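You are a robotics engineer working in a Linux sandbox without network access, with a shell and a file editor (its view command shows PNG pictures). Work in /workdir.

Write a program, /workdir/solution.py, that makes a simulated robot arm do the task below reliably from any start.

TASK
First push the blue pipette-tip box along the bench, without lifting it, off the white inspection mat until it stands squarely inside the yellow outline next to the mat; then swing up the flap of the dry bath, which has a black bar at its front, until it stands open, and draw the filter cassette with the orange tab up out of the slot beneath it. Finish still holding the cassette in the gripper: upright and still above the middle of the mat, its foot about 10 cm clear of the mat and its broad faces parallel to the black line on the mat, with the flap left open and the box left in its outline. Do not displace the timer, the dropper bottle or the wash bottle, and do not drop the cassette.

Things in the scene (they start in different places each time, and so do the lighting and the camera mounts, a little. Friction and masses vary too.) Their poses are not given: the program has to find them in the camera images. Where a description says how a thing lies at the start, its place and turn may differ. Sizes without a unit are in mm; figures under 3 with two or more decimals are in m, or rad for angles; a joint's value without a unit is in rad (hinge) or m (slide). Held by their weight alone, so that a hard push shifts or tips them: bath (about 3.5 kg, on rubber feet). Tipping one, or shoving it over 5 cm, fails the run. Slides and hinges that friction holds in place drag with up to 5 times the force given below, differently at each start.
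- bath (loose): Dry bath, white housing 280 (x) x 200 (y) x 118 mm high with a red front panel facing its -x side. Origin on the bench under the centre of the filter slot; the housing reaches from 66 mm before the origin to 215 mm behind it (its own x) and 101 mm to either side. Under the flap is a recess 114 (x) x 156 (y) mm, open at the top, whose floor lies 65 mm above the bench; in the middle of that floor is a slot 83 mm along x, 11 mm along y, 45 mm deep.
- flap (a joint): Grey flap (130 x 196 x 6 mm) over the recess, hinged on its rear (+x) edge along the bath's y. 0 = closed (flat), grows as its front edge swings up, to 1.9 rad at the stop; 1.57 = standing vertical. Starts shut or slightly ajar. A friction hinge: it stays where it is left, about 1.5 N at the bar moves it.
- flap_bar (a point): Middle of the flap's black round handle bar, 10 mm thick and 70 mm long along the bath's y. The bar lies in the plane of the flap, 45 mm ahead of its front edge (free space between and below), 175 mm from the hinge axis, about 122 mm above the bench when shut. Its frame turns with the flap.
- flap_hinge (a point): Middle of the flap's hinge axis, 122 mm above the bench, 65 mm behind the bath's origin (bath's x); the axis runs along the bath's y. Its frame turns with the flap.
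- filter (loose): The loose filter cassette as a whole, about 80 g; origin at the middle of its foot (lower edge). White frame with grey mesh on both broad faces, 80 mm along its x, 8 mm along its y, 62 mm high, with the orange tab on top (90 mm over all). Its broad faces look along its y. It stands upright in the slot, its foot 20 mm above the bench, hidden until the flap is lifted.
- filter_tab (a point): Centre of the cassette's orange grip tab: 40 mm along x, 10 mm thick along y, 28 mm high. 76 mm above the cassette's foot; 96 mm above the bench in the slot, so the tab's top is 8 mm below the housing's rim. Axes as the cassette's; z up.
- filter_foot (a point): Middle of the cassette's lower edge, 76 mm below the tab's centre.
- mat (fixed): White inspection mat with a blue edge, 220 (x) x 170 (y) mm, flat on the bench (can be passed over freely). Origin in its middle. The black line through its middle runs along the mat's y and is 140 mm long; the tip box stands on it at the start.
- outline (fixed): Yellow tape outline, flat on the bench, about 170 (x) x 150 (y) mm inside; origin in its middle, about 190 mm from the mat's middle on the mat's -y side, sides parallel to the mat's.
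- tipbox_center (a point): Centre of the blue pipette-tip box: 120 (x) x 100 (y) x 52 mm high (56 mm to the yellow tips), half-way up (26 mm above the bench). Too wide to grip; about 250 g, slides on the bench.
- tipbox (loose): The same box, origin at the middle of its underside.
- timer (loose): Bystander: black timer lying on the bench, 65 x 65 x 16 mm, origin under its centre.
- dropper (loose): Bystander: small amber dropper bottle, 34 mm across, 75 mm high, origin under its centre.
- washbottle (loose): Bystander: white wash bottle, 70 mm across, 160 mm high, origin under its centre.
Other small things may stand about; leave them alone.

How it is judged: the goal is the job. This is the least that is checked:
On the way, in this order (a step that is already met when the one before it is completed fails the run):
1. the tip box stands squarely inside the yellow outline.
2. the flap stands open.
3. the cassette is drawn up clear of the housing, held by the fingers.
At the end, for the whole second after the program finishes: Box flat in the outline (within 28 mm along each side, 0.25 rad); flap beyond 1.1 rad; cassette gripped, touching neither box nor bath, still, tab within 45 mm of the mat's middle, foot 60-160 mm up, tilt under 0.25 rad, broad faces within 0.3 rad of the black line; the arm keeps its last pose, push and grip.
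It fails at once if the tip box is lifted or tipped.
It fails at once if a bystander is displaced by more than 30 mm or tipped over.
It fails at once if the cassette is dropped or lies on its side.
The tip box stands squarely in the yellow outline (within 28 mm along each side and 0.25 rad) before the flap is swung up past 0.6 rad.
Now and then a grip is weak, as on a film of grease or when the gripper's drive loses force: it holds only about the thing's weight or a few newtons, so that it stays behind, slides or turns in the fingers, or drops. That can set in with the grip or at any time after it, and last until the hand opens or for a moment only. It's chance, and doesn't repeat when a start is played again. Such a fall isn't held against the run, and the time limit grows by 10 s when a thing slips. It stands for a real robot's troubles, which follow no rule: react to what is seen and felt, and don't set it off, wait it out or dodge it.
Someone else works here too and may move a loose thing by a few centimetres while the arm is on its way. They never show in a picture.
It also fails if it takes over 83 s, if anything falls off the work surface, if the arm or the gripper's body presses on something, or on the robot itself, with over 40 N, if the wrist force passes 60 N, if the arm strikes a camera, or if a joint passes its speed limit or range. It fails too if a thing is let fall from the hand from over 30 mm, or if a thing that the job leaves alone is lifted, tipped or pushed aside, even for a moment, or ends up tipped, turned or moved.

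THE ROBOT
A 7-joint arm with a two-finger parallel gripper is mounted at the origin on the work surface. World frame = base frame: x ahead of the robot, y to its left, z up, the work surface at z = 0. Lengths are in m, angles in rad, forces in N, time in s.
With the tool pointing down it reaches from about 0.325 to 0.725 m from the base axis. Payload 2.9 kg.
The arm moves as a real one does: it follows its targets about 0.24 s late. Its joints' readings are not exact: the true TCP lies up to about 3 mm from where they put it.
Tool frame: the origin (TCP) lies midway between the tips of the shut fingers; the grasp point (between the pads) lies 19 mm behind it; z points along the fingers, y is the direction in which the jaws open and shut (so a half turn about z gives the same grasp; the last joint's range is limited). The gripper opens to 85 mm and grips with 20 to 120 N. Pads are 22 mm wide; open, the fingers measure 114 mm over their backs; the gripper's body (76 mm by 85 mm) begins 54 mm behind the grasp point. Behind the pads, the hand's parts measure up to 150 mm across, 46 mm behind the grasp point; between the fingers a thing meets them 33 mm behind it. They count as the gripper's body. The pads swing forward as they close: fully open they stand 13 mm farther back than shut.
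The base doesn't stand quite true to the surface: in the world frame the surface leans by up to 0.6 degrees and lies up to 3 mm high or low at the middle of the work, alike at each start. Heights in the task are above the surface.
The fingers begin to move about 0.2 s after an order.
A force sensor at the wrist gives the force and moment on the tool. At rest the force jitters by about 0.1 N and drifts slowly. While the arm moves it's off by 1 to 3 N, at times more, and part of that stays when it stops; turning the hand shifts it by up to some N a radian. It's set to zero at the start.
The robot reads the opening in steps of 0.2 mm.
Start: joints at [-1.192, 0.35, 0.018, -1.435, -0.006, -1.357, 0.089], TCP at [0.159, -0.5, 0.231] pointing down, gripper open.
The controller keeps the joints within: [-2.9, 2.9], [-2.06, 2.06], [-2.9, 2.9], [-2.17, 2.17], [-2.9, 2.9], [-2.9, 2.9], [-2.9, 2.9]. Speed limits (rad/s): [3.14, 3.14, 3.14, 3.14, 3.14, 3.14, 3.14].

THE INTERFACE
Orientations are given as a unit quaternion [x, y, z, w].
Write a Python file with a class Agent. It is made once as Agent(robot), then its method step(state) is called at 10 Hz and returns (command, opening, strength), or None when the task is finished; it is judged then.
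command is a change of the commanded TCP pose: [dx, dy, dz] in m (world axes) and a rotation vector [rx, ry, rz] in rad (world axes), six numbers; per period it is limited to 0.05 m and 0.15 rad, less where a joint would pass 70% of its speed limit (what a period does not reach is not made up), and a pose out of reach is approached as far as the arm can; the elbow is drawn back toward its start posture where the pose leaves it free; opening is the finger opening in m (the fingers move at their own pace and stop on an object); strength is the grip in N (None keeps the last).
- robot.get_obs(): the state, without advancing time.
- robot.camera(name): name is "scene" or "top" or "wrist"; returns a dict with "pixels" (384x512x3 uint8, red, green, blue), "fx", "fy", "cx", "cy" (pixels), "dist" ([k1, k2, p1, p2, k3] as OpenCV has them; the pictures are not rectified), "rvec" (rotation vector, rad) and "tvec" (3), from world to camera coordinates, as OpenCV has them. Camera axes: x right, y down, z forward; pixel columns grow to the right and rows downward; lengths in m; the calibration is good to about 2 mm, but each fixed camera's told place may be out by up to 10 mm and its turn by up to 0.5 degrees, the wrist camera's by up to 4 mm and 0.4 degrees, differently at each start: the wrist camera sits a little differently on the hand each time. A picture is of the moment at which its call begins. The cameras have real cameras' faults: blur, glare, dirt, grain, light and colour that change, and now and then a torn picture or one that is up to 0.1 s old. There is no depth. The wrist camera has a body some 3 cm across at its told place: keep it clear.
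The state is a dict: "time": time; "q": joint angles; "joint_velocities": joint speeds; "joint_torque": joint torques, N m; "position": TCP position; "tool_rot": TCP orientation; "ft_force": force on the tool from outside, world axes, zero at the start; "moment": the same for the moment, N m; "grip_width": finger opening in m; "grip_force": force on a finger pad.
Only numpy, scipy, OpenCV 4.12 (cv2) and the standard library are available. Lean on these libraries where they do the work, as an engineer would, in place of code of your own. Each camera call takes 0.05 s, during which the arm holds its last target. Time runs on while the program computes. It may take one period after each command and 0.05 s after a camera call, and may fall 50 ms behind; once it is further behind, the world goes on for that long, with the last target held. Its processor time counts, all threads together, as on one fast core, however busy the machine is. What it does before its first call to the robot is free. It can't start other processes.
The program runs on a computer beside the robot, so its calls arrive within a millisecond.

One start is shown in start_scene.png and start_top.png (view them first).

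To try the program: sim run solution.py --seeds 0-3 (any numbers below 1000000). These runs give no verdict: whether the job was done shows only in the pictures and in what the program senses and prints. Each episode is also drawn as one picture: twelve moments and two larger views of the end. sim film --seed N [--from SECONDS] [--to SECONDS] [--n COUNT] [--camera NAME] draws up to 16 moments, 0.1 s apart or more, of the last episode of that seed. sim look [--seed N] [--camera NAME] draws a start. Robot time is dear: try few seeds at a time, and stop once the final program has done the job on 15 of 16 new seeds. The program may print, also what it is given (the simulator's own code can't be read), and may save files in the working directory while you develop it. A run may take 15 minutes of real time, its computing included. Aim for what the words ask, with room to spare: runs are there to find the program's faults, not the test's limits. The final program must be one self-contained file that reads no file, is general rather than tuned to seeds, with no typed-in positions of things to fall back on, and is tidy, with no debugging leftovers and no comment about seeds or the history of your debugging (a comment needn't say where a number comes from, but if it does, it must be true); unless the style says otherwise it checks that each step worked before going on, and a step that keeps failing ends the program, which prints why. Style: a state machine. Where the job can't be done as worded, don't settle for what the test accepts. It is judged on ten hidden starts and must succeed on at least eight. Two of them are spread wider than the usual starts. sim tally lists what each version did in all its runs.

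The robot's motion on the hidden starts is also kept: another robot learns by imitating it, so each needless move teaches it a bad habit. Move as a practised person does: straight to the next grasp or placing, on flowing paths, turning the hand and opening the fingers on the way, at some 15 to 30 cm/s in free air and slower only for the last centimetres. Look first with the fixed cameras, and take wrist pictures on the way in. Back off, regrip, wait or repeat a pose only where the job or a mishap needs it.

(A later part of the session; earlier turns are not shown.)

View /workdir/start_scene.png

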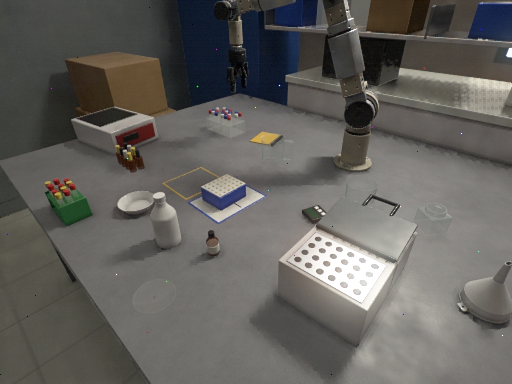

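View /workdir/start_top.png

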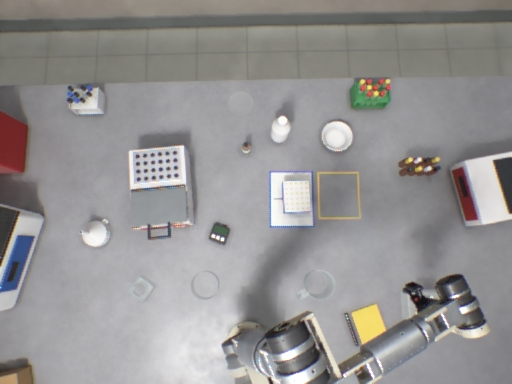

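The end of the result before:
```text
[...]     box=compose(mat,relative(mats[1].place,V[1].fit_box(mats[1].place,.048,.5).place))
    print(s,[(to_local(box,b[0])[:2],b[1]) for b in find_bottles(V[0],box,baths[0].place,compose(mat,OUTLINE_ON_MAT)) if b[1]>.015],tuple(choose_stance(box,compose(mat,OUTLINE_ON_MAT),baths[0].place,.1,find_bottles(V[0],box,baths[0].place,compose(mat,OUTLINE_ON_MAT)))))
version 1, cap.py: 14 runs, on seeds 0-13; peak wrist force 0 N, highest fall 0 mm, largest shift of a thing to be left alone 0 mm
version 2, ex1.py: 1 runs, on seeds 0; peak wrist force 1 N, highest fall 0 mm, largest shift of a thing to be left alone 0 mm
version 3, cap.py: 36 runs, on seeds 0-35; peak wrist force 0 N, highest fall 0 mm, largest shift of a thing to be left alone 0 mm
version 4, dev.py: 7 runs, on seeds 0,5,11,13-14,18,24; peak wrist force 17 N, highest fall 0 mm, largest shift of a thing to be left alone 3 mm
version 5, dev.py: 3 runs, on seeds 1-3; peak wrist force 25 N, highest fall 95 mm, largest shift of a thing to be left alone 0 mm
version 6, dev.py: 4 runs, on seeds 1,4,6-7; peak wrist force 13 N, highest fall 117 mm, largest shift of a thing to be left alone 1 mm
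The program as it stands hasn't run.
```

```bash
cd /workdir && cat -n solution.py | sed -n '298,378p;904,1035p'
```

```bash
cd /workdir && grep -n "def find_bottles" -A28 v2.py
```

```text
   298	            a, b, c = (s["pixels"] for s in shots)
   299	            pixels = np.maximum(np.minimum(a, b), np.minimum(np.maximum(a, b), c))
   300	        self.K = np.array([[shot["fx"], 0, shot["cx"]], [0, shot["fy"], shot["cy"]], [0, 0, 1]])
   301	        key = (shot["fx"], *shot["dist"])
   302	        if key not in self._maps:
   303	            self._maps[key] = cv2.initUndistortRectifyMap(
   304	                self.K, np.asarray(shot["dist"]), None, self.K, pixels.shape[1::-1], cv2.CV_16SC2)
   305	        self.pixels = cv2.remap(pixels, *self._maps[key], cv2.INTER_LINEAR, borderMode=cv2.BORDER_REPLICATE)
   306	        self.rotation = Rotation.from_rotvec(shot["rvec"]).as_matrix()
   307	        self.eye = -self.rotation.T @ shot["tvec"]
   308	        self.hidden = np.zeros(pixels.shape[:2], np.uint8)
   309	        self._colours = {}
   310	
   311	    def move_to_frame(self, origin, rotation):
   312	        """From now on, points are given in the frame with this origin and rotation."""
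   313	        self.eye = rotation.inv().apply(self.eye - origin)
   314	        self.rotation = self.rotation @ rotation.as_matrix()
   315	
   316	    def project(self, points):
   317	        image = (np.asarray(points) - self.eye) @ (self.K @ self.rotation).T
   318	        return image[..., :2] / image[..., 2:]
   319	
   320	    def on_level(self, point, z):
   321	        """Where the line of sight through a point meets the level z."""
   322	        return self.eye + (point - self.eye) * (z - self.eye[2]) / (point[2] - self.eye[2])
   323	
   324	    def hide(self, corners):
   325	        hull = cv2.convexHull(self.project(corners).astype(np.int32))
   326	        cv2.fillConvexPoly(self.hidden, hull, 1)
   327	
   328	    def colour(self, name, sigma=0):
   329	        """A colour map blurred by sigma pixels, NaN where the hand hides the scene; or, for sigma 0, the raw map."""
   330	        if (name, sigma) not in self._colours:
   331	            if sigma:
   332	                image = cv2.GaussianBlur(self.colour(name), (0, 0), sigma)
   333	                image[self.hidden > 0] = np.nan
   334	            else:
   335	                r, g, b = cv2.split(self.pixels.astype(np.float32))
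   336	                if name == "dark":
   337	                    image = -cv2.log(cv2.max(r, g) + 20)
   338	                elif name == "blue":
   339	                    image = (b - (r + g) / 2) / ((r + g + b) / 3 + 20)
   340	                else:
   341	                    image = (r - b) / (r + b + 20)
   342	            self._colours[name, sigma] = image
   343	        return self._colours[name, sigma]
   344	
   345	    def respond(self, model, places):
   346	        """Each probe's response (-1 to 1, NaN if unseen) for each of many places of a model."""
   347	        distance = np.linalg.norm(to_world(places.mean(0), model.points[0].mean(0)) - self.eye)
   348	        image = self.colour(model.colour, max(0.7, round(model.blur * self.K[0, 0] / distance)))
   349	        frames = np.zeros((len(places), 3, 4))
   350	        c, s = np.cos(places[:, 2]), np.sin(places[:, 2])
   351	        frames[:, 0, 0], frames[:, 0, 1], frames[:, 1, 0], frames[:, 1, 1], frames[:, 2, 2] = c, -s, s, c, 1
   352	        frames[:, :, 3] = places * FLAT - self.eye
   353	        rows = (self.K @ self.rotation @ frames).transpose(1, 0, 2).astype(np.float32, order="C")
   354	        points = model.points.reshape(-1, 3)
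   355	        u, v, w = rows @ np.vstack([points.T, np.ones(len(points))]).astype(np.float32)
   356	        w = np.maximum(w, 0.01)
   357	        values = cv2.remap(image, u / w, v / w, cv2.INTER_LINEAR, borderValue=np.nan)
   358	        values = values.reshape(len(places), 3, -1) * model.sign
   359	        contrast = values[:, 0] - np.maximum(values[:, 1], values[:, 2])
   360	        return contrast / (np.abs(contrast) + CONTRAST[model.colour])
   361	
   362	    def score(self, model, places):
   363	        places = np.atleast_2d(places)
   364	        return np.concatenate([cv2.patchNaNs(self.respond(model, places[i:i + 128]), UNSEEN_RESPONSE).mean(1)
   365	                               for i in range(0, len(places), 128)])
   366	
   367	    def visible_share(self, model, place):
   368	        return np.isfinite(self.respond(model, place[None])).mean()
   369	
   370	    def fit(self, model, guess, reach, turn, step=0.005):
   371	        """The model's best place within reach and turn of a guess: a grid search, then ever finer grids."""
   372	        middle = model.points[0].mean(0) * FLAT
   373	        centred = model._replace(points=model.points - middle)
   374	        turn_step = step / np.linalg.norm(centred.points[0, :, :2], axis=1).max() if turn else 0.0
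   375	        shifts = np.arange(-round(reach / step), round(reach / step) + 1) * step
   376	        turns = np.arange(-round(turn / turn_step), round(turn / turn_step) + 1) * turn_step if turn else [0.0]
   377	        best, offsets = compose(guess, middle), lattice(shifts, shifts, turns)
   378	        for scale in (0.6, 0.4, 0.25, 0.15, 0.08, 0.0):
   904	
   905	    def layout(self):
   906	        return [relative(self.mat.place, track.place) for track in (self.box, self.bath)]
   907	
   908	    def bottles(self):
   909	        return [(to_world(self.mat.place, spot), *size) for spot, *size in self.bottles_on_mat]
   910	
   911	    def plan_push(self):
   912	        self.stance = choose_stance(self.box.place, self.goal, self.bath.place, self.flap, self.bottles())
   913	        self.planned_for = self.layout()
   914	
   915	    def bar_pose(self, angle):
   916	        """The hand on the bar. It leans back as the flap rises, which keeps the top of the swing in reach, and it
   917	        allows for the round bar rolling toward the fingertips."""
   918	        bath = self.bath.place
   919	        lean = np.interp(angle, (0.3, FLAP_GOAL), (0.0, LEAN))
   920	        depth = np.interp(angle - self.flap, (0.0, 0.6), (0.024, 0.017))
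   921	        return hand_pose(to_world(bath, on_flap(angle, BAR_RADIUS)), bath[2] + self.bar_side * np.pi / 2,
   922	                         lean, bath[2] + np.pi, depth)
   923	
   924	    def grasp_pose(self):
   925	        return tab_pose(self.tab.place * FLAT + self.tab_height * UP, self.tab.place[2])
   926	
   927	    def show_pose(self, azimuth):
   928	        return tab_pose(self.mat.place * FLAT + (FOOT_CLEARANCE + TAB_OVER_FOOT + self.sag) * UP, azimuth)
   929	
   930	    def stands_at(self, place):
   931	        """Note that the cassette stands upright on the bench, and pick the handier of the two ways to grip it."""
   932	        yaw = handiest(lambda yaw: tab_pose(place * FLAT + TAB_OVER_FOOT * UP, yaw), place[2], self.arm.pose)
   933	        self.tab, self.tab_height = Track(place * FLAT + yaw * UP), TAB_OVER_FOOT
   934	
   935	    def descend(self, route, track, sight, clear_height, slow):
   936	        """Follow a route down to a thing while watching it and feeling for contact. Returns what went wrong, if so."""
   937	        arm = self.arm
   938	        calm = arm.force
   939	        for left in arm.follow(route, slow=slow, hesitate=lambda: track().unsure() and arm.position[2] > clear_height):
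   940	            before = track().place
   941	            sight(left)
   942	            if arm.position[2] > clear_height + 0.06:
   943	                calm = arm.force
   944	            elif np.linalg.norm(arm.force - calm) > BUMP_FORCE:
   945	                yield from arm.halt(0.008 * (arm.force - calm) / np.linalg.norm(arm.force - calm))
   946	                return "the hand met something on its way down"
   947	            if arm.pose[2] < clear_height and not alike(before, track().place, 1.7):
   948	                yield from arm.halt()
   949	                return "the thing was moved at the last moment"
   950	            yield
   951	
   952	    # States
   953	
   954	    def survey(self):
   955	        """Find everything with the fixed cameras. What one camera sees is tied to the mat as that camera sees it."""
   956	        self.calibrate_wrist_camera()
   957	        views = top, scene = self.fixed_view("top", 3), self.fixed_view("scene")
   958	        mats = find_in_both(views, MAT, 0.6)
   959	        mats = [view.fit(MAT, fit.place, 0.0, 0.02) for view, fit in zip(views, mats)]
   960	        baths = find_in_both(views, BATH, 1.2)
   961	        baths = [view.fit(BATH, fit.place, 0.0, 0.02) for view, fit in zip(views, baths)]
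   962	        outlines = [view.fit(OUTLINE, compose(mat.place, OUTLINE_ON_MAT), 0.025, 0.0) for view, mat in zip(views, mats)]
   963	        boxes = [view.fit_box(mat.place, 0.048, 0.5) for view, mat in zip(views, mats)]
   964	
   965	        on_mat = {}
   966	        for name, fits in (("mat", mats), ("bath", baths), ("outline", outlines), ("box", boxes)):
   967	            best = 0 if fits[0].score > min(0.3, fits[1].score) else 1
   968	            if fits[best].score < 0.15:
   969	                yield from self.arm.wait(0.3)
   970	                return self.retry(self.survey, f"the {name} doesn't show in the fixed cameras")
   971	            on_mat[name] = relative(mats[best].place, fits[best].place)
   972	        mat = mats[0 if mats[0].score > min(0.2, mats[1].score) else 1].place
   973	        self.mat, self.bath, self.box = (Track(compose(mat, on_mat[name])) for name in ("mat", "bath", "box"))
   974	        self.outline_on_mat = on_mat["outline"] * FLAT
   975	        self.mat_in_scene, self.bath_in_scene = mats[1].place, baths[1].place
   976	        self.flap = FLAP_ANGLES[np.argmax(scene.flap_evidence(baths[1].place, 0.0, 0.6)
   977	                                          + 0.3 * top.flap_evidence(baths[0].place, 0.0, 0.6))]
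   978	        self.bottles_on_mat = [(to_local(mat, spot), *size)
   979	                               for spot, *size in find_bottles(top, self.box.place, self.bath.place, self.goal)]
   980	        return self.reach_box
   981	
   982	    def reach_box(self):
   983	        """Arc over the box and bring the fingers down behind it."""
   984	        arm, start = self.arm, self.arm.pose
   985	        self.plan_push()
   986	        arm.opening = self.stance.opening
   987	        bath_checked = False
   988	
   989	        def route():
   990	            behind = push_pose(self.box.place, self.stance, self.stance.gap)
   991	            first = (at_height(start, 0.14) if start[2] < 0.15 else
   992	                     at_height(shifted(behind, 0.03 * heading(behind[3])), 0.21))
   993	            return [within_reach(pose) for pose in (first, at_height(behind, 0.14), at_height(behind, 0.08), behind)]
   994	
   995	        def sight(left):
   996	            nonlocal bath_checked
   997	            if left < 0.45 and not bath_checked:
   998	                self.bath_from_afar()
   999	                bath_checked = True
  1000	            elif left < 0.45 and arm.position[2] > 0.055:
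  1001	                view = self.wrist_view()
  1002	                self.sight_mat(view)
  1003	                self.sight_box(view)
  1004	            if arm.pose[2] > 0.10 and not all(map(alike, self.planned_for, self.layout())):
  1005	                self.plan_push()
  1006	                arm.opening = self.stance.opening
  1007	
  1008	        trouble = yield from self.descend(route, lambda: self.box, sight, BOX_HEIGHT + 0.015, 0.045)
  1009	        if trouble:
  1010	            self.box_from_afar()
  1011	            return self.retry(self.reach_box, trouble)
  1012	        return self.push_box
  1013	
  1014	    def push_box(self):
  1015	        """Push with both fingers, squaring the box up during the first half of the way."""
  1016	        arm, box, goal = self.arm, self.box.place, self.goal
  1017	        poses = [within_reach(push_pose(box + (goal - box) * [along, along, turned], self.stance))
  1018	                 for along, turned in ((0.15, 0.2), (0.55, 1.0), (1.0, 1.0))]
  1019	        calm = arm.force
  1020	        yield from arm.go(within_reach(push_pose(box, self.stance, -0.003)), speed=NEAR_SPEED, end_speed=NEAR_SPEED)
  1021	        for _ in arm.follow(lambda: poses, PUSH_SPEED):
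  1022	            if np.linalg.norm(arm.force - calm) > 1.5 * BUMP_FORCE:
  1023	                yield from arm.halt()
  1024	                break
  1025	            yield
  1026	        self.box = Track(goal + (arm.pose - poses[-1])[[0, 1, 3]])
  1027	        yield
  1028	        return self.check_box
  1029	
  1030	    def check_box(self):
  1031	        """Lift the hand off the box, looking at how the box stands in the outline."""
  1032	        arm = self.arm
  1033	        back = -heading(arm.pose[3])
  1034	        poses = [shifted(arm.pose, 0.012 * back + 0.02 * UP), within_reach(shifted(arm.pose, 0.035 * back + 0.12 * UP))]
  1035	        for _ in arm.follow(lambda: poses, end_speed=FREE_SPEED):
```

```text
440:def find_bottles(top, box, bath, outline):
441-    """The bottles that stand near the box, as (position, radius, height), from the top view."""
442-    span = np.arange(-0.22, 0.22, 0.005)
443-    spots = to_world(box, lattice(span, span, [0.0]))
444-    free = np.minimum(distance_outside(bath, (BATH_X[0] - 0.02, BATH_X[1]), BATH_HALF_Y, spots),
445-                      distance_outside(box, (-BOX_HALF[0], BOX_HALF[0]), BOX_HALF[1], spots))
446-    bottles = []
447-
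448-    scores = top.score(wash_bottle_model(top.eye - to_world(box, [0.12, 0, 0.08])), spots) * (free > 0.035)
449-    if scores.max() > 0.48:
450-        bottles.append((spots[scores.argmax()], 0.035, 0.160))
451-
452-    r, g, b = cv2.split(cv2.GaussianBlur(top.pixels.astype(np.float32), (0, 0), 2.2))
453-    amber = (r - (g + b) / 2) / ((r + g + b) / 3 + 20)
454-    ring = np.array([[0.0, 0.0]] + [9 * heading(a)[:2] for a in np.arange(12) * np.pi / 6])
455-    pixels = (top.project(spots + 0.045 * UP)[:, None] + ring).astype(np.float32)
456-    values = cv2.remap(amber, pixels, None, cv2.INTER_LINEAR)
457-    scores = (values[:, 0] - np.sort(values[:, 1:])[:, 8]) * (free > 0.015)
458-    scores *= distance_outside(outline, (-0.10, 0.10), 0.09, spots) > 0.02
459-    for _ in range(2):
460-        spot = spots[scores.argmax()]
461-        if scores.max() > 0.055:
462-            bottles.append((spot, 0.017, 0.075))
463-        scores *= np.linalg.norm(spots - spot, axis=1) > 0.04
464-    return bottles
465-
466-
467-class Track:
468-    """A place kept up to date by sightings. One that disagrees is believed only when the next one repeats it."""
```

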